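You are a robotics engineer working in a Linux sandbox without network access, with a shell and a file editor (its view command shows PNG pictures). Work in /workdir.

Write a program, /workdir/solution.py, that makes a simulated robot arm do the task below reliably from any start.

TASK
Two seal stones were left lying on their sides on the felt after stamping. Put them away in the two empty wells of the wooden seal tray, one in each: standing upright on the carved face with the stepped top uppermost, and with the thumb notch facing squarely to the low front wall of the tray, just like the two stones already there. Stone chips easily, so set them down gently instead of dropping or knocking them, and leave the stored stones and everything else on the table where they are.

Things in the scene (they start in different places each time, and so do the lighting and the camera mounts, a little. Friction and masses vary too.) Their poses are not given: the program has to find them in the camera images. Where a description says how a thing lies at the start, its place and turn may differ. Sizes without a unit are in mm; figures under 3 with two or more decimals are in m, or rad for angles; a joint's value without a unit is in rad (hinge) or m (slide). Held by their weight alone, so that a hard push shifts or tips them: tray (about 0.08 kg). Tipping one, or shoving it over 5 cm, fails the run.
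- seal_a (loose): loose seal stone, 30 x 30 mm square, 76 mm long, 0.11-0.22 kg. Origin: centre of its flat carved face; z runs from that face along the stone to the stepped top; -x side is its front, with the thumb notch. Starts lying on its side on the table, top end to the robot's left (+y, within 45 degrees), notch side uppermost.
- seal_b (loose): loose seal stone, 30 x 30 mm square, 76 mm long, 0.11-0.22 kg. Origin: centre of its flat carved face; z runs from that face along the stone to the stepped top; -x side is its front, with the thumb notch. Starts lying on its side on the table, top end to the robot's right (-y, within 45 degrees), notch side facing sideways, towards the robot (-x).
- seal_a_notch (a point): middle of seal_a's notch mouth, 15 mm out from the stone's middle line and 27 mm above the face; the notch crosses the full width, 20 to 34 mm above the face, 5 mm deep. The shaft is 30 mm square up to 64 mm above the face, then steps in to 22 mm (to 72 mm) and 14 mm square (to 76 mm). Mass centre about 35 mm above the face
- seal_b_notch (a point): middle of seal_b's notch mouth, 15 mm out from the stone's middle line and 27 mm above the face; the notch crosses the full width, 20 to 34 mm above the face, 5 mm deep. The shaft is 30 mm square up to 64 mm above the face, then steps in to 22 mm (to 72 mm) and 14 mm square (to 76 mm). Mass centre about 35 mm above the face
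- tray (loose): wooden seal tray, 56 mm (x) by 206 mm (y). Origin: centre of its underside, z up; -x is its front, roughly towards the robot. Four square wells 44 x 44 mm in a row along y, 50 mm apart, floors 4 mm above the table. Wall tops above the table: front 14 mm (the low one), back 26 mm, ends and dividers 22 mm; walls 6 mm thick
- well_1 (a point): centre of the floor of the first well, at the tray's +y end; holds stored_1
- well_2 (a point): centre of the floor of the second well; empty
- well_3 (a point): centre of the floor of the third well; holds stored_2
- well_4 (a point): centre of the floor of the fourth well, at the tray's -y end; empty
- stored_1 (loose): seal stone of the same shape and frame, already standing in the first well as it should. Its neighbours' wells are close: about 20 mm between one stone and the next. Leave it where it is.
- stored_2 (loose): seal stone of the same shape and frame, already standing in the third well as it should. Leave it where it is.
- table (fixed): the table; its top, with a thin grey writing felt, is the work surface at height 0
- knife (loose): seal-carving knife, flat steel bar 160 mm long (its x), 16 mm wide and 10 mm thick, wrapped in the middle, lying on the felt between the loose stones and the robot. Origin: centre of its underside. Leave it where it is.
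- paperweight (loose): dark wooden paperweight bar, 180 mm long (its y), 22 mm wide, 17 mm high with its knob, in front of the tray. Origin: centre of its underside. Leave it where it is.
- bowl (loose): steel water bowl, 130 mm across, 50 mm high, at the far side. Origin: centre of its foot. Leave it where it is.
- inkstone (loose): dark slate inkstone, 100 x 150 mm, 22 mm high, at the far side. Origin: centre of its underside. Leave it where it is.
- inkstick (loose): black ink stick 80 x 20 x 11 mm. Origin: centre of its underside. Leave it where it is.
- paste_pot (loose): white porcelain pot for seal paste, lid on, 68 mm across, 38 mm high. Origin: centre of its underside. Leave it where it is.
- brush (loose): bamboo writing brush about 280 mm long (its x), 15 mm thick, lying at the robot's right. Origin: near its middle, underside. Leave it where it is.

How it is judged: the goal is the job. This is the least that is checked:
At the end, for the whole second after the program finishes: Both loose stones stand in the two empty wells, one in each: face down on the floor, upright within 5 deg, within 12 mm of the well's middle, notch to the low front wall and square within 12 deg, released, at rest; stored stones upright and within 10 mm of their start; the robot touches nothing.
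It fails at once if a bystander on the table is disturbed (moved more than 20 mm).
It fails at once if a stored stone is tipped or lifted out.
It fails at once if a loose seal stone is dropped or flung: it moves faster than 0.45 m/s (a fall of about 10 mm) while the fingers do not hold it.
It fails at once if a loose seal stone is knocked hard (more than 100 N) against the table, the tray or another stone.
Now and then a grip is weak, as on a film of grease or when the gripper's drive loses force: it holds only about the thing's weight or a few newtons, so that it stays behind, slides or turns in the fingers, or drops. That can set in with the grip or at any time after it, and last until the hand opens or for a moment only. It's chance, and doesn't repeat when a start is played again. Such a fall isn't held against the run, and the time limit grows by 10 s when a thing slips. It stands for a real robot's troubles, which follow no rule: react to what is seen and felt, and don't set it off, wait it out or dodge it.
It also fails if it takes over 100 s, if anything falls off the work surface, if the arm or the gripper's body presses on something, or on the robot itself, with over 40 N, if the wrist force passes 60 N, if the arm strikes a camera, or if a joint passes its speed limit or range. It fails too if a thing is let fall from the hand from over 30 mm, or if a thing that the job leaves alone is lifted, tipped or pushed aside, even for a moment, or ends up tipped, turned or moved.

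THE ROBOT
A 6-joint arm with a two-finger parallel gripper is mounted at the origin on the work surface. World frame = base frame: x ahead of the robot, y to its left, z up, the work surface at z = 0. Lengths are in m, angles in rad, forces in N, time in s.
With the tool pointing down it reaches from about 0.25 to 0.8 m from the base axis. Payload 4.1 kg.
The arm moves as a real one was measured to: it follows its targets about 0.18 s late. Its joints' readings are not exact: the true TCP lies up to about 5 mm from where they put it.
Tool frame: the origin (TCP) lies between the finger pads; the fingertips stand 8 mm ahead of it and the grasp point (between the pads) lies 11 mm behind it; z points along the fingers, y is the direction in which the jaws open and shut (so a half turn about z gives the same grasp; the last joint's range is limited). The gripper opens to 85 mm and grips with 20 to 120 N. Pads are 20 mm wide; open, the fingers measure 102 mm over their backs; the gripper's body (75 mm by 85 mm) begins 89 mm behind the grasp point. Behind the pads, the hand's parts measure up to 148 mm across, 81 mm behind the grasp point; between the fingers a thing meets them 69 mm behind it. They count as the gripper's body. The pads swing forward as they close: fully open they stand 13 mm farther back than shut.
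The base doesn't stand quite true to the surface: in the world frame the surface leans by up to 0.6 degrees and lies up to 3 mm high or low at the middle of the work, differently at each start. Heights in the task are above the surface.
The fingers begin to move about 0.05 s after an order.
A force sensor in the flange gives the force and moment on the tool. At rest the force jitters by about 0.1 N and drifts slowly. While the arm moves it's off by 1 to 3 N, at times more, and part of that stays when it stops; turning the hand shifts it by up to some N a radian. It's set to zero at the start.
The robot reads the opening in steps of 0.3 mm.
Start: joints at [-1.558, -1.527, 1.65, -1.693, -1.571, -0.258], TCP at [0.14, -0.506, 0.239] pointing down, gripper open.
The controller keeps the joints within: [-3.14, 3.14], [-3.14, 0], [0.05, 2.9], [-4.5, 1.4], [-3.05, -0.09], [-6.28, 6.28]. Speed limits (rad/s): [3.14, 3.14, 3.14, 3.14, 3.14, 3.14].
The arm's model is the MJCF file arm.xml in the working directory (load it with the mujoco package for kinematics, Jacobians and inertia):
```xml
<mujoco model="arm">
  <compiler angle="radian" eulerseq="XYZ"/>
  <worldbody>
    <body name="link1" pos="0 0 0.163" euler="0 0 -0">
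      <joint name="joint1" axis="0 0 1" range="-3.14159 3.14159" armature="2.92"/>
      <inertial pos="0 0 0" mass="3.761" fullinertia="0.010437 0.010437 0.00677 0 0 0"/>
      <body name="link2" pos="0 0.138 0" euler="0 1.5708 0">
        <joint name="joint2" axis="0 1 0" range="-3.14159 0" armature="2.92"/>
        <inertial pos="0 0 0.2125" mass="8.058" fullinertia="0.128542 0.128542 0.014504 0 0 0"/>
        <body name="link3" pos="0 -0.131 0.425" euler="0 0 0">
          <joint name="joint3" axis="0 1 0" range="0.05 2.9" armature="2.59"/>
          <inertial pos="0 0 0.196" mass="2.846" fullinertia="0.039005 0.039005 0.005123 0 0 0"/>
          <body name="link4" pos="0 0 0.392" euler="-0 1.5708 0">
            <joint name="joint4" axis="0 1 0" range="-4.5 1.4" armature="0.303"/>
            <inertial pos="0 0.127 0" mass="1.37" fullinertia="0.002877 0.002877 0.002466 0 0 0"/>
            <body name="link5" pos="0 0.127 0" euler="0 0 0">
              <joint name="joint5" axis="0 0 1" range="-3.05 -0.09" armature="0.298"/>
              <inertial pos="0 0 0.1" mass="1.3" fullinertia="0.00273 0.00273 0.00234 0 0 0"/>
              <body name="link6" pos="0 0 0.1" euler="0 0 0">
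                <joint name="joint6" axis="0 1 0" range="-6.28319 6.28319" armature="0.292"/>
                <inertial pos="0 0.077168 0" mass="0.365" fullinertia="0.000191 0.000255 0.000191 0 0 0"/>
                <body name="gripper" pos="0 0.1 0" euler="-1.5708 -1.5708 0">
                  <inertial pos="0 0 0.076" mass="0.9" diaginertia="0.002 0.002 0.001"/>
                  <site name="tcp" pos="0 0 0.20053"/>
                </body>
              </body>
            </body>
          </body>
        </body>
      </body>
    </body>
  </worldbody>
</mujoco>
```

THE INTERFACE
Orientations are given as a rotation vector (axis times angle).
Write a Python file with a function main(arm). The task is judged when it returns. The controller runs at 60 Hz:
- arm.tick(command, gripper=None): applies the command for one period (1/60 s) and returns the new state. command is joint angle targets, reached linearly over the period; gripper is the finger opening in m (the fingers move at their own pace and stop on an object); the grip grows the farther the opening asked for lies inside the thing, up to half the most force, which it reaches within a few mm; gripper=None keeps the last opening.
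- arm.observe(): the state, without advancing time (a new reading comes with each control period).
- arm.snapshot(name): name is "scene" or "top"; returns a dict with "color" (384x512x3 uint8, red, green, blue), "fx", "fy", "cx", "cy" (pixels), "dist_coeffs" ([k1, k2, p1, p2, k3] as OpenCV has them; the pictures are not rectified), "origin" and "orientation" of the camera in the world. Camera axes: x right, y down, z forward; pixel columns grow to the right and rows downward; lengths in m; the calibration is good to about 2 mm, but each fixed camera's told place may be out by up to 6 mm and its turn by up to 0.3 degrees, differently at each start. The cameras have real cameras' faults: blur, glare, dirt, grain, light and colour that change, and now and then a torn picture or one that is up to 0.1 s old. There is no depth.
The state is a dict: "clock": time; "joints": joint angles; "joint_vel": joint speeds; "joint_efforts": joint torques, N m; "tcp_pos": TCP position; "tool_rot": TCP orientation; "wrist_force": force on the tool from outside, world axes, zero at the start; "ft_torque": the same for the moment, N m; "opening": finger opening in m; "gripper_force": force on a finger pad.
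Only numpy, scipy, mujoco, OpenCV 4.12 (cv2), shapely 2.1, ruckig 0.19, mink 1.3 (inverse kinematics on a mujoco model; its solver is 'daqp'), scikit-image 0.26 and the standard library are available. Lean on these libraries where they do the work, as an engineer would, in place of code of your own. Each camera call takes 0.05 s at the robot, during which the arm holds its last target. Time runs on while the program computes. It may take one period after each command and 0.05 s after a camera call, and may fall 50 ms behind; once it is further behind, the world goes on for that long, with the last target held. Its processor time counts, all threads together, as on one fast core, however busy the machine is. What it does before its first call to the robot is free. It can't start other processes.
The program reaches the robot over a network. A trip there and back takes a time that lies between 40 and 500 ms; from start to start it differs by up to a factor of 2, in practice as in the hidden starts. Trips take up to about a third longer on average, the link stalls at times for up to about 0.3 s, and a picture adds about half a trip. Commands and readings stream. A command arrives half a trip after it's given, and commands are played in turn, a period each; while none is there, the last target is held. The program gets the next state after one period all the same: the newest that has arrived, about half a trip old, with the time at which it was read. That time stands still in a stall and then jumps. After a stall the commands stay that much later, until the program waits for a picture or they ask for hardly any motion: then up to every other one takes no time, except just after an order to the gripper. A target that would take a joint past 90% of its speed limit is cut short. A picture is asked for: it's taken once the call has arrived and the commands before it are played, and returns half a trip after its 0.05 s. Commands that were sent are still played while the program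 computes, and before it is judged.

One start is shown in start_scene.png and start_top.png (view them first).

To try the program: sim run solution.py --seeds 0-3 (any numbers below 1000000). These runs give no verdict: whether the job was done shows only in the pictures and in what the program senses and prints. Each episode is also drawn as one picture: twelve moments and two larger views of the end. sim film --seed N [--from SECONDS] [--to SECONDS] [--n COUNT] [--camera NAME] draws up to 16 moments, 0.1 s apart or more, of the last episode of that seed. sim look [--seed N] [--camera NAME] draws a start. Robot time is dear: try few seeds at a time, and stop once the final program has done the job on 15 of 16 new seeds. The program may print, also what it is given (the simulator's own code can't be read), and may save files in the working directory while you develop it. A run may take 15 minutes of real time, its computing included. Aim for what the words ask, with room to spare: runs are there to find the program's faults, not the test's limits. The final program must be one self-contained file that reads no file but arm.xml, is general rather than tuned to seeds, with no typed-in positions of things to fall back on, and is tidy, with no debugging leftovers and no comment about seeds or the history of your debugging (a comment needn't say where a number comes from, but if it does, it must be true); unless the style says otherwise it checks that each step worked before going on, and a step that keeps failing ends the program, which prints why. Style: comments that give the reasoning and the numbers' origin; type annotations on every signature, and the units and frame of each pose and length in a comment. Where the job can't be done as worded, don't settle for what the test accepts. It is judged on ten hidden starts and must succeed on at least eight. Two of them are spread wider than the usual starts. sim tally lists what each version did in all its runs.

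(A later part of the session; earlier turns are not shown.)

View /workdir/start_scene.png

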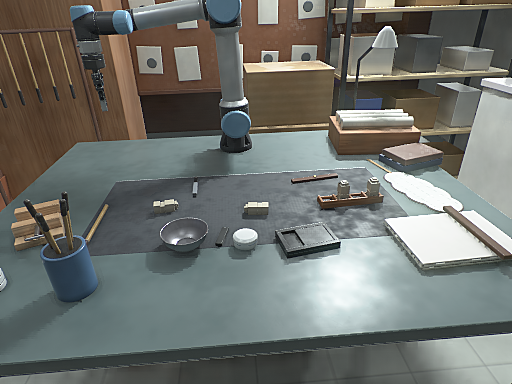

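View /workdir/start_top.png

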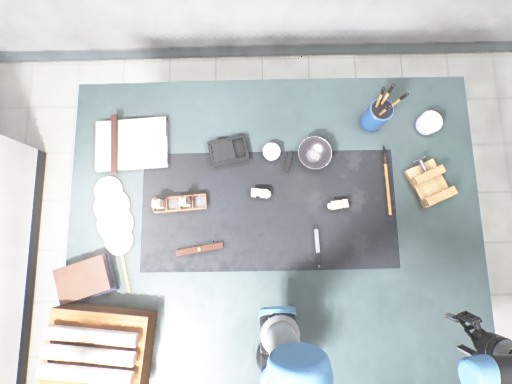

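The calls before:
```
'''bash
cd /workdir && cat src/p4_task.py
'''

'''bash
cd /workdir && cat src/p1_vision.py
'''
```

```text
# ---------------------------------------------------------------- the job

NEAR_WELL = 0.32  # m; over this distance the offset of the two frames changes by about 2 mm
HOVER = 22 * MM  # a first grip misjudges the face's height by as much as the cameras are out
MAX_STEPS = 8  # per stone; two are enough when nothing goes wrong


@dataclass(eq=False)
class Stone:
    """A loose stone."""

    pose: Array  # map frame: where it was last seen, or last known to be in the hand
    plainness: float  # by how much its drawing lowered the misfit when it was first found
    seen: bool = True  # whether it has been seen since it was last touched


@dataclass
class Transfer:
    """A planned move of a stone across the felt. The poses are of the hand, in the map frame."""

    opening: float  # m, as the hand comes down
    grasp: Array
    path: list[Array]


@dataclass
class Option:
    """A candidate for a `Transfer`. The poses are of the hand, in the map frame."""

    cost: float  # roughly in m of extra way
    opening: float  # m
    grasp: Array
    end: Array  # at the staging spot


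class Job:
    """The state of the table, and the steps that change it."""

    def __init__(self, arm: Any, kinematics: Kinematics) -> None:
        """Survey the table: the tray, the loose stones and the obstacles."""
        self.arm, self.kinematics = arm, kinematics
        self.robot = Robot(arm, kinematics)
        self.scene_shift = np.zeros(3)  # m: makes the scene camera agree with the top one at the tray
        self.offset = np.zeros(3)  # m: a place in the map frame minus the same place in the arm frame
        self.calibrated = False  # whether the offset has been measured along both x and y
        self.full = list(STORED_WELLS)
        self.stones: list[Stone] = []

        views = [self.view("top", 3), self.view("scene", 3)]
        guess, shift = search_tray(views)
        self.align(views, shift)
        self.tray, result = fit_tray(views, guess, self.full, 8 * MM)  # map frame
        print("tray", self.tray[:2, 3], heading(self.tray[:, 0]) / DEG, result.values / [MM, MM, DEG], result.explained, self.scene_shift, result.slack)
        if result.explained.sum() < 0.35:
            raise Failure("the tray cannot be made out")
        self.align(views, result.slack)
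        self.tray_plainness = result.explained.sum()
        top, self.first_scene = views
        self.eyes = [view.pose[:3, 3] for view in views]  # m, map frame
        self.clutter_distance = ndimage.distance_transform_edt(~clutter_map(top)) * CELL
        self.glare = 1 - top.plan(top.headroom, 0)
        # The bowl and the paste pot are the only bystanders tall enough to meet a leaning hand.
        self.round_things = [Solid(standing(find_disc(top, radius, height), 0), (0, 0), radius + 4 * MM, height)
                             for radius, height in ((65 * MM, 50 * MM), (34 * MM, 38 * MM))]
        for place, axis in stone_spots(top, self.search_area(None), 4):
            # At the start a stone has its top to the left and its notch up, or else its top to
            # the right and its notch towards the robot.
            guesses = [lying(place, axis, 0), lying(place, axis + np.pi, 1)]
            pose, result = min((fit_stone(views, guess, 8 * MM) for guess in guesses),
                               key=lambda found: found[1].misfit)
            print("stone", pose[:3, 3], heading(pose[:, 2]) / DEG, result.explained, result.misfit)
            if result.explained[0] > 0.5:
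                self.stones.append(Stone(pose, -result.misfit))
            if len(self.stones) == len(EMPTY_WELLS):
                return
        raise Failure("the two loose stones cannot be found")

    # ---- what is where

    def to_arm(self, pose: Array) -> Array:
        """A map-frame pose in the arm frame."""
        return moved(pose, -self.offset)

    def to_map(self, pose: Array) -> Array:
        """An arm-frame pose in the map frame."""
        return moved(pose, self.offset)

    def solids(self, without: Stone | None) -> list[Solid]:
        """The obstacles that are known by shape, the tray first, leaving out the stone `without`."""
        others = [self.tray @ WELLS[n] for n in self.full] + [s.pose for s in self.stones if s is not without]
        return [Solid(self.tray, (28 * MM, 103 * MM), 0, 26 * MM), *self.round_things, *map(stone_solid, others)]

    def solid_distance(self, without: Stone | None) -> Array:
        """Distance (m) of every plan cell from the nearest solid."""
        return np.min([solid.gaps(GRID_POINTS) for solid in self.solids(without)], axis=0)

    def room(self, stone: Stone) -> Array:
        """Distance (m) of every plan cell from anything that `stone` should not be put on."""
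        return np.minimum(self.clutter_distance, self.solid_distance(stone))

    def search_area(self, without: Stone | None) -> Array:
        """The plan cells on which the middle of an unknown stone could be."""
        return WORK_AREA & (self.solid_distance(without) > 10 * MM)

    # ---- looking

    def view(self, name: str, frames: int) -> View:
        """A view from the camera `name`, made of several snapshots."""
        shift = self.scene_shift if name == "scene" else np.zeros(3)
        return View([self.arm.snapshot(name) for _ in range(frames)], shift)

    def align(self, views: Sequence[View], shift: Array) -> None:
        """Shift (m) the scene camera, in `views` and from now on."""
        self.scene_shift = self.scene_shift + shift
        views[1].pose[:3, 3] += shift

    def track_tray(self, views: Sequence[View], full: Sequence[int]) -> None:
        """Follow the tray, with stones in the wells `full`, if it has been nudged."""
        tray, result = fit_tray(views, self.tray, full, 2 * MM)
        print("tray", result.values / [MM, MM, DEG], result.explained)
        # The arm's shadows alone move a fit by a mm or two, so the first look stands below that.
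        shift = max(np.linalg.norm((tray - self.tray) @ WELLS[n][:, 3]) for n in EMPTY_WELLS)
        if shift > 2.5 * MM and result.explained.sum() > 0.8 * self.tray_plainness:
            self.tray = tray

    def park_and_look(self, points: Array, towards: Array) -> list[View]:
        """Views of the tray and of `points` (m, map frame), with the empty hand parked out of the
        way on its route to the hand pose `towards` (map frame)."""
        robot = self.robot
        points = np.vstack([points, corners([(self.tray, TRAY[:2])]), apply(self.tray, 80 * MM * Z)])
        self.lift_clear()
        here = robot.hand[:3, 3]
        goal = self.nearer_grasp(self.to_arm(towards))
        upright = hand_pose(goal[:3, 3], -Z, goal[:3, 1])
        places = [np.array([here[0] + dx, here[1] + dy, TRAVEL_HEIGHT + 0.02])
                  for dx, dy in product(np.arange(-0.3, 0.11, 0.05), np.arange(-0.7, 0.31, 0.05))]
        places.sort(key=lambda p: 1.1 * np.linalg.norm(p - here) + np.linalg.norm(p - goal[:3, 3]))
        for place in places:
            # The hand, 148 mm across, rules out most places before the arm need be solved for.
            column = np.c_[place + np.outer(np.linspace(0.04, 0.3, 8), Z), np.full(8, 0.075)]
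            if (not 0.3 < np.hypot(*place[:2]) < 0.75 or place[0] < 0.25 or abs(place[1]) > 0.45
                    or any(blocks_view(column, eye, points) for eye in self.eyes)):
                continue
            hand = moved(upright, place - upright[:3, 3])
            joints = self.kinematics.follow(robot.joints, [hand])
            if joints is None or any(blocks_view(self.kinematics.balls(joints[0]), eye, points) for eye in self.eyes):
                continue
            path = self.route(hand)
            if path is not None:
                robot.move(path, TRAVEL_SPEED)
                robot.settle(20 * MM)
                return [self.view("top", 3), self.view("scene", 1)]
        raise Failure("there is nowhere to park the arm out of the cameras' way")

    def find_on_felt(self, views: Sequence[View], stone: Stone, reach: float) -> Array | None:
        """Pose (map frame) of the stone if it rests within `reach` (m) of its last known place."""
        middle = apply(stone.pose, STONE_MIDDLE)
        yaw = heading(stone.pose[:, 0])
        guesses = [standing(middle, yaw)] if is_upright(stone.pose) else []
        area = self.search_area(stone) & (distance_from(middle) < reach)
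        for place, axis in stone_spots(views[0], area, 1 if reach < 0.1 else 2):
            guesses += [lying(place, axis, 2), lying(place, axis + np.pi, 2)]
            # The search takes all to be 30 mm high, but the bright part of a standing stone is its
            # top, at 70 mm, or with a sunlit side its middle.
            guesses += [standing(place + (self.eyes[0][:2] - place) * extra / self.eyes[0][2], yaw)
                        for extra in (40 * MM, 10 * MM)]
        tray = loaded_tray(self.tray, self.full)
        found = [fit_stone(views, guess, 5 * MM, tray) for guess in guesses]
        print("find", [(is_upright(p), round(r.misfit), r.explained.round(2)) for p, r in found])
        # True fits were seen to explain 0.7 or more in the two views together, and a standing
        # stone to be at least 0.23 as plain as a lying one.
        found = [(pose, result) for pose, result in found
                 if result.explained.sum() > 0.55 and -result.misfit > 0.14 * stone.plainness]
        if not found:
            return None
        pose, result = max(found, key=lambda candidate: candidate[1].explained.sum())
        return find_notch(views, pose, result.slack, stone.pose)

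    def find_in_well(self, views: Sequence[View], number: int) -> Array | None:
        """Pose (map frame) of the stone that stands in the well `number`, if one does."""
        (pose, result), (_, stored) = (
            fit_stone(views, self.tray @ WELLS[n], 2 * MM, loaded_tray(self.tray, set(self.full) - {n}))
            for n in (number, STORED_WELLS[1]))
        print("well", result.values / [MM, MM, DEG], result.misfit, stored.misfit, result.shine, stored.shine, stored.values / [MM, MM, DEG])
        # The stored stone next door shows how plain and how bright a stone is in this light.
        # Full wells were seen to shine with 0.7 of its brightness or more, empty ones under 0.3.
        present = result.misfit < 0.25 * stored.misfit and result.shine > 0.45 * stored.shine
        return pose if present and np.abs(result.values[:2]).max() < 10 * MM else None

    def locate(self, stone: Stone, reach: float, number: int | None = None) -> None:
        """Look for the stone around its last known place: in the well `number` if that is where it
        was, then on the felt within `reach` (m), then farther."""
        place = stone.pose[:3, 3] * (1, 1, 0)
        if number is not None and np.linalg.norm((self.tray @ WELLS[number])[:3, 3] - place) < 50 * MM:
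            following = [other.pose for other in self.stones if other is not stone]
            views = self.park_and_look(place, grasp_lying(following[0], 0) if following else self.robot.hand)
            self.track_tray(views, [*self.full, number])
            pose = self.find_in_well(views, number)
            MARK(self, "placed", views, self.tray @ WELLS[number] if pose is None else pose)
            if pose is not None:
                stone.pose, stone.seen = pose, True
                return
        for radius in (reach, 2 * reach):
            around = place + 0.5 * min(radius, 0.25) * np.array([X, -X, Y, -Y, Z])
            views = self.park_and_look(around, grasp_upright(standing(place, heading(stone.pose[:, 0]))))
            self.track_tray(views, self.full)
            pose = self.find_on_felt(views, stone, radius)
            if pose is not None:
                stone.pose, stone.seen = pose, True
                MARK(self, "found", views, pose)
                return
        raise Failure("the stone is neither in its well nor free on the felt")

    # ---- moving the hand

    def nearer_grasp(self, hand: Array) -> Array:
        """`hand` or its flipped twin: the one that is less of a turn away, unless that would wind
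        the last joint so far that half a turn more could reach its limit."""
        def cost(option: Array) -> float:
            """In rad."""
            twist = Rotation.from_matrix(self.robot.hand[:3, :3].T @ option[:3, :3]).as_rotvec()[2]
            return abs(twist) + 10 * max(0.0, abs(self.robot.joints[5] + twist) - 2.6)

        return min((hand, flipped(hand)), key=cost)

    def lift_clear(self) -> None:
        """Raise the empty hand straight up to its travelling height."""
        if self.robot.hand[2, 3] < TRAVEL_HEIGHT - 1 * MM:
            self.robot.rise(TRAVEL_HEIGHT - self.robot.hand[2, 3])

    def route(self, hand: Array) -> list[Array] | None:
        """A way (arm frame) for the raised, empty hand to above the pose `hand` (arm frame)."""
        start = self.robot.hand
        end = moved(hand, max(0, TRAVEL_HEIGHT - hand[2, 3]) * Z)
        outwards = (start[:3, 3] + end[:3, 3]) * (1, 1, 0)
        # A line that would take the wrist too near the base is bent away from it.
        for bend in (0, 0.08, 0.16):
            path = sweep(start, end, bend * outwards / np.linalg.norm(outwards))
            if self.kinematics.follow(self.robot.joints, path, 0.0) is not None:
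                return path
        return None

    def joints_at(self, grasp: Array) -> Array | None:
        """Joint angles (rad) once the raised hand has gone to `grasp` (map frame), if it can."""
        approach = self.route(self.to_arm(grasp))
        if approach is None:
            return None
        joints = self.kinematics.follow(self.robot.solve(approach)[-1], [approach[-1], self.to_arm(grasp)])
        return None if joints is None else joints[-1]

    def carry_from(self, grasp: Array, end: Array, held: Array, solids: Sequence[Solid], room: Array,
                   margin: float) -> list[Array] | None:
        """`plan_carry` (map frame) for the arm as it will be when the hand has gone to `grasp`."""
        joints = self.joints_at(grasp)
        if joints is None:
            return None

        def reachable(path: list[Array]) -> bool:
            """Every other pose is enough to tell."""
            return self.kinematics.follow(joints, [self.to_arm(hand) for hand in (*path[::2], end)]) is not None

        return plan_carry(solids, room, grasp, end, held, margin, reachable)

    def reach_for(self, grasp: Array, opening: float) -> None:
        """Bring the fingers, at `opening` (m), down around a stone to `grasp` (arm frame)."""
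        robot = self.robot
        self.lift_clear()
        robot.opening = opening
        path = self.route(grasp)
        if path is None:
            raise Failure("a stone is out of reach")
        robot.move(path, TRAVEL_SPEED)
        robot.settle(20 * MM)
        robot.move_to(grasp, 0.2)
        robot.settle(2 * MM)

    def pick(self, stone: Stone, grasp: Array, opening: float, lifted: Array) -> None:
< truncated lines 278-343 >
...or cost, grasp, attitudes in self.transfer_choices(stone):
            grasp = self.nearer_grasp(grasp)
            gaps = {opening: clearance(solids, [grasp], HAND_POINTS[opening]) for opening in (WIDE, OPEN)}
            opening = WIDE if gaps[WIDE] > min(15 * MM, gaps[OPEN] - 2 * MM) else OPEN
            if gaps[opening] < 5 * MM or self.joints_at(grasp) is None:
                continue
            held = np.linalg.inv(grasp) @ stone.pose
            for attitude in attitudes:
                hand = attitude @ np.linalg.inv(held)
                # With the jaws across the tray the hand leans along y: the wrist stays clear of
                # the base, and the scene camera sees the stone's tilt face on.
                if abs(hand[:3, 1] @ self.tray[:3, 0]) > 0.9:
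                    turns = turn_between(grasp, hand) + turn_between(attitude, self.tray)
                    total = cost + 0.04 * turns + 60 * max(0.0, 20 * MM - gaps[opening])
                    options += [Option(total + spot_cost, opening, grasp, moved(hand, place))
                                for spot_cost, place in spots]
        return options

    def plan_transfer(self, stone: Stone, well: Array) -> Transfer:
        """The best way to stand the stone near the well at `well` (m, map frame)."""
        room, solids = self.room(stone), self.solids(stone)
        options = self.transfer_options(stone, self.staging_spots(stone, well, room))
        dead_ends: Counter[int] = Counter()  # per grasp, so that a hopeless one is soon given up
        for option in sorted(options, key=lambda option: option.cost):
            if dead_ends[id(option.grasp)] >= 120:
                continue
            held = np.linalg.inv(option.grasp) @ stone.pose
            hand = hovering(option.end, held, 0)
            regrips = ([grasp_low(hand @ held, jaws) for jaws in self.tray[:3, :2].T] if is_upright(hand @ held)
                       else [grasp_lying(hand @ held, 45 * DEG)])
            if clearance(solids, [hand, *regrips], HAND_POINTS[WIDE]) < 18 * MM:
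                continue
            if self.kinematics.follow(self.robot.joints, [self.to_arm(hand), self.to_arm(regrips[0])]) is None:
                dead_ends[id(option.grasp)] += 1
                continue
            margin = min(12 * MM, 0.8 * clearance(solids, [option.grasp], HAND_POINTS[STONE_WIDTH]))
            path = self.carry_from(option.grasp, hand, held, solids, room, margin)
            if path is not None:
                return Transfer(option.opening, option.grasp, path)
            dead_ends[id(option.grasp)] += 30
        raise Failure("there is no safe way to pick the stone up and stand it near the tray")

    def square_up(self, stone: Stone, held: Array) -> Array:
        """Look at the stone in the hand, and if it has turned there, turn the hand until it can be
        set down flat. Returns its pose in the hand frame."""
        robot = self.robot
        claimed = None
        for _ in range(4):
            robot.settle(2 * MM)
            hand = self.to_map(robot.hand)
            self.check_held(stone, held)
            scene = self.view("scene", 2)
            scene.keep_silhouette(self.first_scene, hand[:3, 3])
            MARK(self, "held1", None, held)
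            seen, turn = fit_in_hand(scene, hand, held, robot.grip_weakened)
            # A stone rights itself from up to 23 degrees, so half of that is harmless.
            if abs(turn) < 12 * DEG:
                break
            # One bad picture must not tilt a good stone, so a second look has to agree.
            if claimed is not None and abs(turn - claimed) < 15 * DEG:
                print(f"the stone has turned {turn / DEG:.0f} degrees in the fingers")
                held, claimed = seen, None
                self.level(stone, held)
            else:
                claimed = turn
        return held

    def level(self, stone: Stone, held: Array) -> None:
        """Turn the hand about its jaw axis until the stone (`held`, hand frame) is upright, or
        failing that lies level, still above the felt."""
        robot = self.robot
        hand = self.to_map(robot.hand)
        axis, jaws = (hand @ held)[:3, 2], hand[:3, 1]
        tilt = np.arctan2(np.cross(axis, Z) @ jaws, axis[2])
        for quarter in (0, 1, -1):
            landed = hovering(moved(hand, np.zeros(3), (tilt + quarter * 90 * DEG) * jaws), held, 0)
            path = [hovering(pose, held, HOVER) for pose in sweep(hand, landed)]
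            # The pictures may be wrong, so the hand only ever goes down by touch.
            path = [moved(pose, max(0.0, hand[2, 3] - pose[2, 3]) * Z) for pose in path]
            if (-landed[2, 2] > np.cos(65 * DEG) and tip_height(landed) > 4 * MM
                    and clearance(self.solids(stone), [*path, landed], HAND_POINTS[OPEN]) > 10 * MM
                    and self.kinematics.follow(robot.joints, [*map(self.to_arm, (*path, landed))], 0.005) is not None):
                robot.move_to(self.to_arm(path[0]), 0.1)
                robot.move([self.to_arm(pose) for pose in path], 0.1, 1.0)
                return

    def set_down(self, stone: Stone, held: Array, trusted: bool) -> None:
        """Lower the stone (`held`, hand frame) onto the felt, let go, and see how it stands.
        If `held` is `trusted`, what is seen also measures the offset of the two frames."""
        robot = self.robot
        self.check_held(stone, held)
        # A stone that slides in a weak grip gives no contact force, but is down all the same
        # by the time that the fingertips are.
        gap = apply(robot.hand @ held, STONE_POINTS)[:, 2].min()
        contact = robot.touch_down(max(tip_height(robot.hand) - 6 * MM, 1 * MM), gap - 10 * MM)
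        print("sunk", robot.state["clock"], contact)
        robot.release(OPEN)
        expected = robot.hand @ held  # arm frame
        stone.pose = self.to_map(expected)
        if not is_upright(expected):
            return
        expected = standing(expected[:3, 3], heading(expected[:, 0]))
        known = [robot.hand[:3, 1]]  # the jaws leave the stone centred along their own axis
        trusted = trusted and contact is not None
        if trusted and not self.calibrated:
            known += self.centre(expected, known[0])
        stone.pose = self.to_map(expected)
        self.locate(stone, 0.08)
        error = stone.pose[:3, 3] - self.to_map(expected)[:3, 3]
        print("staged", robot.state["clock"], error, turn_between(stone.pose, expected) / DEG, known)
        if turn_between(stone.pose, expected) > 15 * DEG:
            raise Setback("the stone does not stand as it was put")
        if trusted and np.linalg.norm(error) < 25 * MM:
            self.offset = self.offset + sum((error @ axis) * axis for axis in known) * (1, 1, 0)
            self.calibrated |= len(known) == 2
            stone.pose[:3, :3] = expected[:3, :3]  # the pads squared it better than the cameras see

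    def centre(self, stone: Array, jaws: Array) -> list[Array]:
        """Pinch the stone standing at `stone` (arm frame) across the direction `jaws`, so that the
        arm knows its place that way. Returns the direction of the pinch, if the fingers met it."""
        robot = self.robot
        across = np.cross(Z, jaws) / np.hypot(*jaws[:2])
        self.reach_for(self.nearer_grasp(grasp_low(stone, across)), WIDE)
        robot.set_opening(STONE_WIDTH - 1.2 * MM, 0.06)
        robot.wait_until(lambda: robot.state["gripper_force"] > 15 and robot.state["opening"] < STONE_WIDTH, 0.8)
        met = robot.state["gripper_force"] > 2 and robot.state["opening"] < STONE_WIDTH + 0.5 * MM
        robot.release(OPEN)
        return [across] if met else []

    def stage(self, stone: Stone, well: Array) -> None:
        """Stand the stone near the well at `well` (m, map frame)."""
        robot = self.robot
        plan = self.plan_transfer(stone, well)
        held = np.linalg.inv(plan.grasp) @ stone.pose
        print("plan", robot.state["clock"], plan.opening, plan.path[-1][:3, 3], plan.path[0][:3, 2], plan.path[-1][:3, 2])
        leaning = not is_upright(stone.pose)
        self.pick(stone, plan.grasp, plan.opening, plan.path[0])
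        robot.move([self.to_arm(hand) for hand in plan.path], CARRY_SPEED, 1.5, robot.lost_stone)
        self.check_held(stone, held)
        # A stone that may have slid keeps the height at which it was carried.
        robot.move_to(self.to_arm(hovering(plan.path[-1], held, CARRY_HEIGHT if robot.grip_weakened else HOVER)), 0.12)
        seen = self.square_up(stone, held) if leaning else held
        self.set_down(stone, seen, seen is held)

    # ---- putting a stone in its well

    def plan_insertion(self, stone: Stone, number: int) -> Transfer | None:
        """The way from the stone to the tray's edge by the well `number`, if the stone is ready to
        go in. It comes in over the low front wall, or over a free end."""
        well = self.tray @ WELLS[number]
        if not (self.calibrated and is_upright(stone.pose) and np.linalg.norm((well - stone.pose)[:, 3]) < NEAR_WELL):
            return None
        grasp = self.nearer_grasp(grasp_upright(stone.pose))
        solids, room = self.solids(stone), self.room(stone)
        if clearance(solids, [grasp], HAND_POINTS[OPEN]) < 8 * MM:
            return None
        held = np.linalg.inv(grasp) @ stone.pose
        sides = [-well[:3, 0], -well[:3, 1]] if number == max(WELLS) else [-well[:3, 0]]
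        entries = [moved(well @ np.linalg.inv(held), 65 * MM * side) for side in sides]
        for entry in sorted(entries, key=lambda pose: np.linalg.norm((pose - grasp)[:, 3])):
            # The tray's walls are lower than the stone is carried, so only the rest can be met.
            path = self.carry_from(grasp, entry, held, solids[1:], room, 10 * MM)
            if path is not None:
                return Transfer(OPEN, grasp, path)
        return None

    def put_back(self, stone: Stone, held: Array, path: Sequence[Array]) -> None:
        """Set the stone (`held`, hand frame) down again, on the nearest bare felt along the
        hand's `path` (map frame)."""
        robot = self.robot
        self.check_held(stone, held)
        places = np.array([hand[:3, 3] for hand in path])
        here = int(np.linalg.norm(places - self.to_map(robot.hand)[:3, 3], axis=1).argmin())
        bare = np.flatnonzero(lookup(self.room(stone), places[:here + 1]) > 40 * MM)
        back = int(bare.max(initial=0))
        if back < here:
            # Higher than before, since the stone may now hang lower.
            way = [self.to_arm(moved(hand, 15 * MM * Z)) for hand in path[back:here + 1]][::-1]
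            robot.move_to(way[0], 0.12)
            robot.move(way, CARRY_SPEED, 1.5, robot.lost_stone)
        robot.settle(2 * MM)
        self.set_down(stone, held, True)

    def insert(self, stone: Stone, number: int, plan: Transfer) -> None:
        """Take the standing stone from above and lower it into the well `number`."""
        robot, path = self.robot, plan.path
        held = np.linalg.inv(plan.grasp) @ stone.pose
        seated = self.tray @ WELLS[number] @ np.linalg.inv(held)
        self.pick(stone, plan.grasp, plan.opening, path[0])
        robot.move([self.to_arm(hand) for hand in path], CARRY_SPEED, 2.0, lambda: robot.grip_weakened)
        if robot.grip_weakened:  # it may now hang too low to pass over the wall
            self.put_back(stone, held, path)
            raise Setback("the grip weakened on the way to the well")
        above = hovering(seated, held, CARRY_HEIGHT)
        robot.move_to(self.to_arm(moved(above, (path[-1][2, 3] - above[2, 3]) * Z)), 0.15)
        if path[-1][2, 3] > above[2, 3] + 1 * MM:
            robot.move_to(self.to_arm(above), 0.12)
        robot.settle()
        self.check_held(stone, held)
        floor = above[2, 3] - seated[2, 3]
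        contact = robot.touch_down(floor + 6 * MM, floor - 5 * MM)
        print("sunk", robot.state["clock"], contact, robot.grip_weakened)
        # The lowest wall top is 10 mm above the floor; but a stone that has slid lands early too.
        if contact is not None and contact < floor - 7 * MM and not robot.grip_weakened:
            robot.close()
            robot.move_to(self.to_arm(moved(above, 15 * MM * Z)), 0.08)
            self.calibrated = False
            self.put_back(stone, held, [*path, above])
            raise Setback("the stone met something above the well's floor")
        robot.release(44 * MM)  # the pads part by 7 mm a side, and stay within the tray's outline
        stone.pose = self.tray @ WELLS[number]

    def is_seated(self, stone: Stone, number: int) -> bool:
        """Whether the stone stands squarely in the well `number`, by its last known pose."""
        well = self.tray @ WELLS[number]
        return bool(np.linalg.norm(stone.pose[:3, 3] - well[:3, 3]) < 10 * MM and turn_between(stone.pose, well) < 9 * DEG)

    def put_away(self, stone: Stone, number: int) -> None:
        """Get the stone into the well `number`. Each step is chosen from how the stone was last
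        seen, so that a setback only calls for a new look."""
        for step in range(MAX_STEPS + 1):
            if not stone.seen:
                self.locate(stone, 0.2, number)
            if self.is_seated(stone, number):
                error = np.linalg.inv(self.tray @ WELLS[number]) @ stone.pose
                print(f"well {number} filled at {self.robot.state['clock']:.0f} s: "
                      f"{np.hypot(*error[:2, 3]) / MM:.1f} mm off centre, {heading(error[:, 0]) / DEG:+.0f} deg off square")
                return
            if step == MAX_STEPS:
                raise Failure(f"well {number} is still not filled after {MAX_STEPS} steps")
            self.lift_clear()
            plan = self.plan_insertion(stone, number)
            try:
                if plan is None:
                    self.stage(stone, (self.tray @ WELLS[number])[:3, 3])
                else:
                    self.insert(stone, number, plan)
            except Setback as setback:
                print(f"setback at {self.robot.state['clock']:.0f} s: {setback}")

    def run(self) -> None:
        """Fill both wells."""
        # The inner well goes first: a stone there is in nobody's way. So does the stone nearer
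        # the tray, which frees the felt that the other is stood on.
        self.stones.sort(key=lambda stone: np.linalg.norm(stone.pose[:3, 3] - self.tray[:3, 3]))
        for number, stone in zip(EMPTY_WELLS, list(self.stones)):
            self.put_away(stone, number)
            self.stones.remove(stone)
            self.full.append(number)


def main(arm: Any) -> None:
    """Put both stones away, or say why that cannot be done."""
    try:
        Job(arm, Kinematics()).run()
        print("both stones stand in their wells")
    except Failure as failure:
        print(f"stopped: {failure}")
```

```text
# ---------------------------------------------------------------- pictures

# Plan grid (map frame) over all of the table that the arm can work on.
CELL = 2.5 * MM
GRID_X, GRID_Y = np.meshgrid(np.arange(0.20, 0.92, CELL), np.arange(-0.60, 0.66, CELL),
                             indexing="ij")
GRID_ORIGIN = np.array([GRID_X[0, 0], GRID_Y[0, 0]])
GRID_POINTS = np.dstack([GRID_X, GRID_Y, np.zeros_like(GRID_X)])
REACH = np.hypot(GRID_X, GRID_Y)
WORK_AREA = (REACH > 0.25) & (REACH < 0.88) & (np.abs(GRID_Y) < 0.55)

# Nine rays a pixel, no two in one row or column, so that edges move in ninths of a pixel.
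SUBPIXELS = np.array([(i + 0.5, (4 * i + 2) % 9 + 0.5) for i in range(9)]) / 9 - 0.5
# Red, green, blue to brightness, yellowness and redness. Hue is what shows a shaded stone.
TO_FEATURES = np.array([[0.3, 0.5, 0.2], [0.6, 0.6, -1.2], [1.0, -1.0, 0.0]], np.float32).T
LENS_BLUR = 0.55  # px; an edge in the pictures is about two pixels wide
OUTLIER = 45.0  # grey levels; above the worst grain and below the contrast of a lit stone


class View:
    """One camera's picture, as the difference from the felt around each pixel."""

    def __init__(self, shots: Sequence[dict[str, Any]], shift: Array) -> None:
        """`shots` are snapshots of a still scene; `shift` (m) corrects the camera's told place."""
        told = shots[0]
        self.pose = pose_of(told["origin"] + shift, told["orientation"])  # map frame
        self.matrix = np.array([[told["fx"], 0, told["cx"]], [0, told["fy"], told["cy"]], [0, 0, 1]])
        self.distortion = np.asarray(told["dist_coeffs"], float)
        # The median of three frames drops a torn one; their exposures are levelled first.
        frames = np.array([shot["color"] for shot in shots], np.float32)
        levels = frames.mean(axis=(1, 2, 3), keepdims=True)
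        frames *= np.median(levels) / levels
        colour = frames.mean(0) if len(frames) < 3 else frames.sum(0) - frames.max(0) - frames.min(0)
        # A median 50 px wide is twice the size of any thing of interest, so it shows the ground.
        small = cv2.resize(colour.clip(0, 255).astype(np.uint8), None, fx=0.5, fy=0.5,
                           interpolation=cv2.INTER_AREA)
        ground = cv2.resize(cv2.medianBlur(small, 25), colour.shape[1::-1]).astype(np.float32)
        self.colour = colour
        self.palette: Array | None = None  # the features of each surface, where they are known
        self.signed = (colour - ground) @ TO_FEATURES
        self.features = self.signed.copy()
        self.features[..., 0] = np.maximum(self.signed[..., 0], 0.25 * self.signed[..., 0])  # shadows
        # Glare squeezes all contrast into what is left below white.
        self.headroom = np.clip((260 - ground.mean(2)) / 160, 0.03, 1)

    def tint(self) -> Array:
        """Yellowness relative to brightness: the same all over a stone, in light or shade."""
        colour = cv2.GaussianBlur(self.colour, (0, 0), 0.7)
        tint = colour @ TO_FEATURES[:, 1] / (colour.mean(2) + 20)
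        return tint - np.median(tint[self.window(GRID_POINTS[::16, ::16][WORK_AREA[::16, ::16]], 0)])

    def keep_silhouette(self, earlier: View, place: Array) -> None:
        """Reduce the view to the outline of the stone near `place` (m, map frame), for where the
        arm and its shadow are all around it. Yellow things in the `earlier` view are left out."""
        before = cv2.GaussianBlur(earlier.tint(), (0, 0), 1.0)
        self.headroom = cv2.erode((before < 0.09).astype(np.float32), np.ones((3, 3), np.uint8))
        around = self.window(place, 20)
        tint = self.tint()
        tint = (tint - np.percentile(tint[around], 35)) * self.headroom
        # The stone fills about an eighth of the window, and is the yellowest thing in it.
        level = np.percentile(cv2.GaussianBlur(tint, (0, 0), 1.5)[around], 96)
        self.features = np.zeros_like(self.features)
        self.features[..., 1] = OUTLIER * np.clip(tint / max(level, 0.02), -0.5, 1.5)
        self.palette = np.zeros((Patch.LABELS - 1, 3), np.float32)
        self.palette[:, 1] = OUTLIER * np.repeat([1.0 if m == STONE_SKIN else 0.3 for m in range(LINK + 1)], 3)

    def window(self, points: Array, margin: int) -> tuple[slice, slice]:
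        """Rows and columns that hold `points` (m, map frame), with `margin` pixels to spare."""
        outline = self.project(points)
        size = np.array(self.headroom.shape[::-1])
        low = np.clip(outline.min(0) - margin, 0, size - 2).astype(int)
        high = np.clip(outline.max(0) + margin + 1, low + 2, size).astype(int)
        return np.s_[low[1]:high[1], low[0]:high[0]]

    def project(self, points: Array) -> Array:
        """Pixel positions of points (m, map frame)."""
        local = apply(np.linalg.inv(self.pose), np.reshape(points, (-1, 3)))
        return cv2.projectPoints(local, np.zeros(3), np.zeros(3), self.matrix, self.distortion)[0][:, 0]

    def plan(self, image: Array, height: float) -> Array:
        """`image` redrawn on the plan grid, as if all in it lay at `height` (m, map frame)."""
        # With the grid as the "rectified picture" of a plane, OpenCV builds the warp itself.
        plane = np.array([[0, CELL, GRID_ORIGIN[0]], [CELL, 0, GRID_ORIGIN[1]], [0, 0, height]])
        plane[:, 2] -= self.pose[:3, 3]
        maps = cv2.initUndistortRectifyMap(self.matrix, self.distortion,
                                           np.linalg.inv(self.pose[:3, :3].T @ plane), np.eye(3),
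                                           GRID_X.shape[::-1], cv2.CV_32FC1)
        return cv2.remap(image, *maps, cv2.INTER_LINEAR)


def cast(eye: Array, rays: Array, bodies: Sequence[Body],
         behind: tuple[Array, Array] | None = None) -> tuple[Array, Array]:
    """Depth and surface label (0 for none) that each ray (3 x n, map frame) from `eye` (m) meets.

    A label stands for a material and the axis its face is normal to. `behind` is an earlier
    result to draw over."""
    depth = np.full(rays.shape[1], np.inf, np.float32) if behind is None else behind[0].copy()
    label = np.zeros(rays.shape[1], np.intp) if behind is None else behind[1].copy()
    for pose, shape in bodies:
        start = (eye - pose[:3, 3]) @ pose[:3, :3]
        slowness = 1 / (pose[:3, :3].T.astype(np.float32) @ rays + np.float32(1e-12))
        for box in shape:
            planes = (box[:6].reshape(3, 2) - start[:, None]).astype(np.float32)
            a, b = planes[:, :1] * slowness, planes[:, 1:] * slowness
            entries = np.minimum(a, b)
            entry = entries.max(0)
            hit = np.flatnonzero(entry < np.minimum(np.maximum(a, b).min(0), depth))
            depth[hit] = entry[hit]
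            label[hit] = 1 + 3 * int(box[6]) + entries[:, hit].argmax(0)
    return depth, label


def corners(bodies: Sequence[Body]) -> Array:
    """All box corners (m, map frame) of the bodies."""
    return np.vstack([apply(pose, list(product(*box[:6].reshape(3, 2))))
                      for pose, shape in bodies for box in shape])


class Patch:
    """The part of a view around some bodies, to be compared with drawings of them."""

    LABELS = 1 + 3 * (LINK + 1)

    def __init__(self, view: View, bodies: Sequence[Body], fixed: Sequence[Body], margin: int) -> None:
        """`fixed` bodies stay put and may hide the others; `margin` is in pixels."""
        window = view.window(corners(bodies), margin)
        self.features, self.headroom = view.features[window], view.headroom[window]
        self.eye, self.palette = view.pose[:3, 3], view.palette
        pixels = np.mgrid[window][::-1].reshape(2, -1).T
        # Distortion hardly changes within a pixel, so only the pixel centres are undistorted.
        centres = cv2.undistortPoints(pixels[:, None].astype(float), view.matrix, view.distortion)
        flat = (centres + SUBPIXELS / view.matrix[0, 0]).reshape(-1, 2)
        self.rays = np.ascontiguousarray(view.pose[:3, :3] @ np.c_[flat, np.ones(len(flat))].T, np.float32)
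        self.bins = np.repeat(np.arange(len(pixels)), len(SUBPIXELS)) * self.LABELS
        self.fixed = cast(self.eye, self.rays, fixed)

    def cover(self, bodies: Sequence[Body], blur: float) -> Array:
        """The share of each pixel that each surface covers, blurred by `blur` pixels."""
        label = cast(self.eye, self.rays, bodies, self.fixed)[1]
        counts = np.bincount(self.bins + label, minlength=self.headroom.size * self.LABELS)
        shares = counts.reshape(*self.headroom.shape, -1)[..., 1:].astype(np.float32) / len(SUBPIXELS)
        shares = cv2.GaussianBlur(shares, (0, 0), blur) * self.headroom[..., None]
        return shares.reshape(self.headroom.size, -1)

    def compare(self, bodies: Sequence[Body], blur: float) -> tuple[Array, Array, Array, Array]:
        """Cover, best colour per surface, residual per pixel and outlier weight per pixel.

        The lighting is unknown, so each surface takes the colour that suits the picture best,
        unless the view has a palette."""
        cover = self.cover(bodies, blur)
        seen = self.features
        if blur > LENS_BLUR:
            seen = cv2.GaussianBlur(seen, (0, 0), np.sqrt(blur ** 2 - LENS_BLUR ** 2))
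        seen = seen.reshape(-1, 3)
        weight = np.ones(len(seen), np.float32)
        for _ in range(2):
            colours = self.palette
            if colours is None:
                weighted = cover.T * weight
                colours = np.linalg.solve(weighted @ cover + 0.02 * np.eye(cover.shape[1]), weighted @ seen)
                colours[:3, 1] = np.maximum(colours[:3, 1], 12)  # in any light a stone is yellower than felt
            residual = seen - cover @ colours
            weight = 1 / (1 + (residual ** 2).sum(1) / OUTLIER ** 2)
        return cover, colours, residual, weight

    def misfit(self, bodies: Sequence[Body]) -> float:
        """Robust (Cauchy) cost of explaining the patch with the bodies."""
        return float(-np.log(self.compare(bodies, LENS_BLUR)[3]).sum())


@dataclass
class Fit:
    """The outcome of `fit`."""

    values: Array  # the parameters
    slack: Array  # m, map frame: the shift of the scene camera that makes it agree
    explained: Array  # per view, the share of the patch's misfit that the bodies account for
    misfit: float  # the misfit with the bodies minus that without: the more negative the better
    shine: float  # grey levels by which a stone's end faces outshine the ground, mean of the views


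def fit(views: Sequence[View], build: Callable[[Array], list[Body]], steps: Sequence[float],
        priors: Sequence[float], slack: float, fixed: Sequence[Body] = (),
        blurs: Sequence[float] = (1.6, 1.6, 1.0, LENS_BLUR, LENS_BLUR, LENS_BLUR),
        start: Array | None = None, margin: int = 5) -> Fit:
    """Find the parameters for which the bodies of `build` look like the pictures.

    Gauss-Newton from blurred to sharp, with differences of size `steps` and zero-mean `priors`
    (standard deviations). The last view, the scene camera, may disagree by about `slack` (m)
    sideways and by twice that in depth, which it sees at a slant of about 30 degrees."""
    count = len(steps)
    steps = np.r_[steps, 2.5 * MM, 1.5 * MM]
    stiffness = np.r_[priors, 2 * slack, slack] ** -2.0
    values = np.zeros(count + 2)
    values[:count] = 0 if start is None else start
    patches = [Patch(view, build(values[:count]), fixed, margin) for view in views]

    def bodies(at: Array, patch: Patch) -> list[Body]:
        """The bodies as the camera of `patch` is to see them."""
        shift = -np.r_[at[count:], 0] * (patch is patches[-1])
        return [(moved(pose, shift), shape) for pose, shape in build(at[:count])]

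    for blur in blurs:
        normal, gradient = np.diag(stiffness), -stiffness * values
        for patch in patches:
            cover, colours, residual, weight = patch.compare(bodies(values, patch), blur)
            free = len(values) if patch is patches[-1] else count
            slopes = np.array([(patch.cover(bodies(values + d, patch), blur)
                                - patch.cover(bodies(values - d, patch), blur)) @ colours / (2 * d.sum())
                               for d in np.diag(steps)[:free]])
            # Neighbouring pixels err together, so some ten of them count as one measurement.
            trust = weight / (10 * (np.average(residual ** 2, 0, weight).mean() + 4))
            weighted = (slopes * trust[:, None]).reshape(free, -1)
            normal[:free, :free] += weighted @ slopes.reshape(free, -1).T
            gradient[:free] += weighted @ residual.ravel()
        values += np.clip(1.3 * np.linalg.solve(normal, gradient), -3 * steps, 3 * steps)
    misfits = np.array([patch.misfit(bodies(values, patch)) for patch in patches])
    empty = np.array([patch.misfit([]) for patch in patches])
    shine = np.mean([patch.compare(bodies(values, patch), LENS_BLUR)[1][3 * STONE_SKIN + 2, 0] for patch in patches])
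    return Fit(values[:count], np.r_[values[count:], 0], 1 - misfits / (empty + 1e-6),
               float((misfits - empty).sum()), float(shine))


def fit_flat(views: Sequence[View], pose: Array, build: Callable[[Array], list[Body]], slack: float,
             fixed: Sequence[Body] = (), turn_step: float = 3 * DEG) -> tuple[Array, Fit]:
    """Refine the pose (map frame) of a thing that can only slide and turn on the table."""
    def place(v: Array) -> Array:
        """The pose slid by v[:2] (m) and turned by v[2] (rad)."""
        return moved(pose, (v[0], v[1], 0), v[2] * Z)

    result = fit(views, lambda v: build(place(v)), (1.5 * MM, 1.5 * MM, turn_step),
                 (0.02, 0.02, 0.5), slack, fixed)
    return place(result.values), result


def match(view: View, image: Array, height: float, drawings: Sequence[list[Body]], centre: Array,
          radius: float, tones: dict[int, float]) -> Array:
    """Correlation of `image` with each drawing at every cell of the plan grid.

    The drawings stand at `centre` (m, map frame) and reach `radius` (m) from it; `height` (m) is
    that of their main faces, and `tones` tells how strongly each material shows in `image`."""
    plan = view.plan(image, height)
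    half = int(radius / CELL)
    plan = cv2.copyMakeBorder(cv2.GaussianBlur(plan, (0, 0), 1), *[half] * 4, cv2.BORDER_CONSTANT)
    offsets = np.mgrid[-half:half + 1, -half:half + 1].reshape(2, -1) * CELL
    rays = (np.vstack([offsets, np.zeros(offsets.shape[1])])
            + (np.r_[centre[:2], height] - view.pose[:3, 3])[:, None]).astype(np.float32)
    tone = np.r_[0, np.repeat([tones.get(m, 0) for m in range(LINK + 1)], 3)].astype(np.float32)
    scores = []
    for bodies in drawings:
        drawing = tone[cast(view.pose[:3, 3], rays, bodies)[1]].reshape(2 * half + 1, -1)
        # Only a rim of four cells around the drawing counts, so that neighbours do not spoil it.
        rim = cv2.dilate((drawing != 0).astype(np.float32), np.ones((9, 9), np.uint8))
        drawing = cv2.GaussianBlur(drawing, (0, 0), 1.2)
        drawing = (drawing - np.average(drawing, weights=rim)) * rim
        product_sum, total, squares = (cv2.matchTemplate(a, b, cv2.TM_CCORR) for a, b in
                                       ((plan, drawing), (plan, rim), (plan * plan, rim)))
        # A floor of five grey levels keeps faint stains from scoring.
        spread = np.maximum(squares - total ** 2 / rim.sum(), 0) + 25 * rim.sum()
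        scores.append(product_sum / np.sqrt(spread * (drawing ** 2).sum()))
    return np.array(scores)


def peak(score: Array) -> tuple[int, Array]:
    """Layer and place (m, map frame) of the best score in a stack of plan grids."""
    layer, *cell = np.unravel_index(score.argmax(), score.shape)
    return int(layer), GRID_ORIGIN + np.array(cell) * CELL


def distance_from(place: Array) -> Array:
    """Distance (m) of every plan cell from `place` (m, map frame)."""
    return np.hypot(GRID_X - place[0], GRID_Y - place[1])


def search_tray(views: Sequence[View]) -> tuple[Array, Array]:
    """Rough pose (map frame) of the tray, found by its reddish walls in both views, and the
    shift (m) of the scene camera that makes the two agree."""
    yaws = np.arange(-45, 46, 6) * DEG  # its front is "roughly towards the robot"
    centre = np.array([GRID_X.mean(), GRID_Y.max() / 2, 0])  # only sets the perspective
    drawings = [loaded_tray(pose_of(centre, yaw * Z), STORED_WELLS) for yaw in yaws]
    top, scene = (match(view, (view.features[..., 2] + 0.3 * view.features[..., 1]) / view.headroom,
                        18 * MM, drawings, centre, 0.12, {WOOD: 1, NEIGHBOUR: 0.3}) for view in views)
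    # The cameras were seen to disagree by 28 mm along x and 12 mm along y; allow 40 and 20.
    leeway = np.ones((33, 17), np.uint8)
    turn, place = peak(top + np.array([cv2.dilate(layer, leeway) for layer in scene]))
    _, in_scene = peak(np.where(distance_from(place) < 45 * MM, scene[turn:turn + 1], -1))
    return standing(place, yaws[turn]), np.r_[place - in_scene, 0]


def fit_tray(views: Sequence[View], guess: Array, full: Sequence[int], slack: float) -> tuple[Array, Fit]:
    """Refine the pose (map frame) of the tray, which has stones in the wells `full`."""
    return fit_flat(views, guess, lambda pose: loaded_tray(pose, full), slack, turn_step=1 * DEG)


def fit_stone(views: Sequence[View], guess: Array, slack: float,
              fixed: Sequence[Body] = ()) -> tuple[Array, Fit]:
    """Refine the pose (map frame) of a resting stone."""
    middle, result = fit_flat(views, guess @ pose_of(STONE_MIDDLE),
                              lambda pose: [(pose @ pose_of(-STONE_MIDDLE), STONE)], slack, fixed)
    return middle @ pose_of(-STONE_MIDDLE), result


def stone_spots(top: View, allowed: Array, count: int) -> list[tuple[Array, float]]:
    """The `count` likeliest places (m, map frame) and axis headings (rad) of stones, among the
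    plan cells that are `allowed`."""
    headings = np.arange(0, 180, 15) * DEG
    centre = np.r_[top.pose[:2, 3], 0]
    drawings = [[(lying(centre, direction, 0), STONE)] for direction in headings]
    drawings.append([(standing(centre, 0), STONE)])
    pale = (top.features[..., 0] + top.features[..., 1] - np.abs(top.features[..., 2])) / top.headroom
    scores = np.where(allowed, match(top, pale, STONE_WIDTH, drawings, centre, 55 * MM, {STONE_SKIN: 1}), -1)
    spots = []
    for _ in range(count):
        layer, place = peak(scores)
        spots.append((place, float(headings[layer % len(headings)])))
        scores[:, distance_from(place) < 35 * MM] = -1
    return spots


def find_notch(views: Sequence[View], pose: Array, slack: Array, last_known: Array) -> Array:
    """`pose` (map frame) turned about the stone's axis so that the notch is on the right side.
    `slack` (m) is the scene camera's shift there, `last_known` the stone's pose before it fell."""
    rolls = [pose @ pose_of(rotvec=n * 90 * DEG * Z) for n in range(4)]
    # A fall turns a stone as little as it can. That only breaks ties for a lying stone, whose
    # notch was worth 5 to 20 in misfit, but it decides for a standing one, whose sides are dim.
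    costs = np.array([turn_between(roll, last_known) for roll in rolls]) * (30 if is_upright(pose) else 4)
    for view, shift in zip(views, (np.zeros(3), -slack)):
        patch = Patch(view, [(moved(pose, shift), STONE)], (), 4)
        costs += [patch.misfit([(moved(roll, shift), STONE)]) for roll in rolls]
    print('notch', costs - costs.min(), [(-r[:3, 0]).round(1) for r in rolls])
    return rolls[int(costs.argmin())]


def find_disc(top: View, radius: float, height: float) -> Array:
    """Centre (m, map frame) of the round thing whose rim has `radius` (m) and is at `height` (m)."""
    plan = cv2.GaussianBlur(top.plan(top.signed[..., 0] / top.headroom, height), (0, 0), 1)
    slope = cv2.Sobel(plan, cv2.CV_32F, 0, 1) + 1j * cv2.Sobel(plan, cv2.CV_32F, 1, 0)
    # Doubling an edge's angle makes light-to-dark and dark-to-light alike. Its strength is
    # capped, so that a whole faint rim beats a piece of a strong edge.
    edges = slope ** 2 / (np.abs(slope) ** 2 + 30 ** 2)
    half = int(radius / CELL) + 4
    offsets = np.dot(np.mgrid[-half:half + 1, -half:half + 1].transpose(1, 2, 0), [1, 1j])
    ring = np.exp(2j * np.angle(offsets) - ((np.abs(offsets) - radius / CELL) / 1.5) ** 2)
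    score = sum(cv2.filter2D(part(edges).astype(np.float32), -1, part(ring)) for part in (np.real, np.imag))
    return peak(np.where(WORK_AREA, score, 0)[None])[1]


def clutter_map(top: View) -> Array:
    """Plan grid that is true where the top camera sees anything but bare felt, shadows included."""
    plan = cv2.GaussianBlur(top.plan(top.signed / top.headroom[..., None], 10 * MM), (0, 0), 1.5)
    size = np.linalg.norm(plan, axis=2)
    # Most of the work area is bare, so the median measures grain and stains.
    marked = (size > 8 + 2.5 * np.median(size[WORK_AREA])).astype(np.uint8)
    return cv2.morphologyEx(marked, cv2.MORPH_OPEN, np.ones((2, 2), np.uint8)) > 0
```

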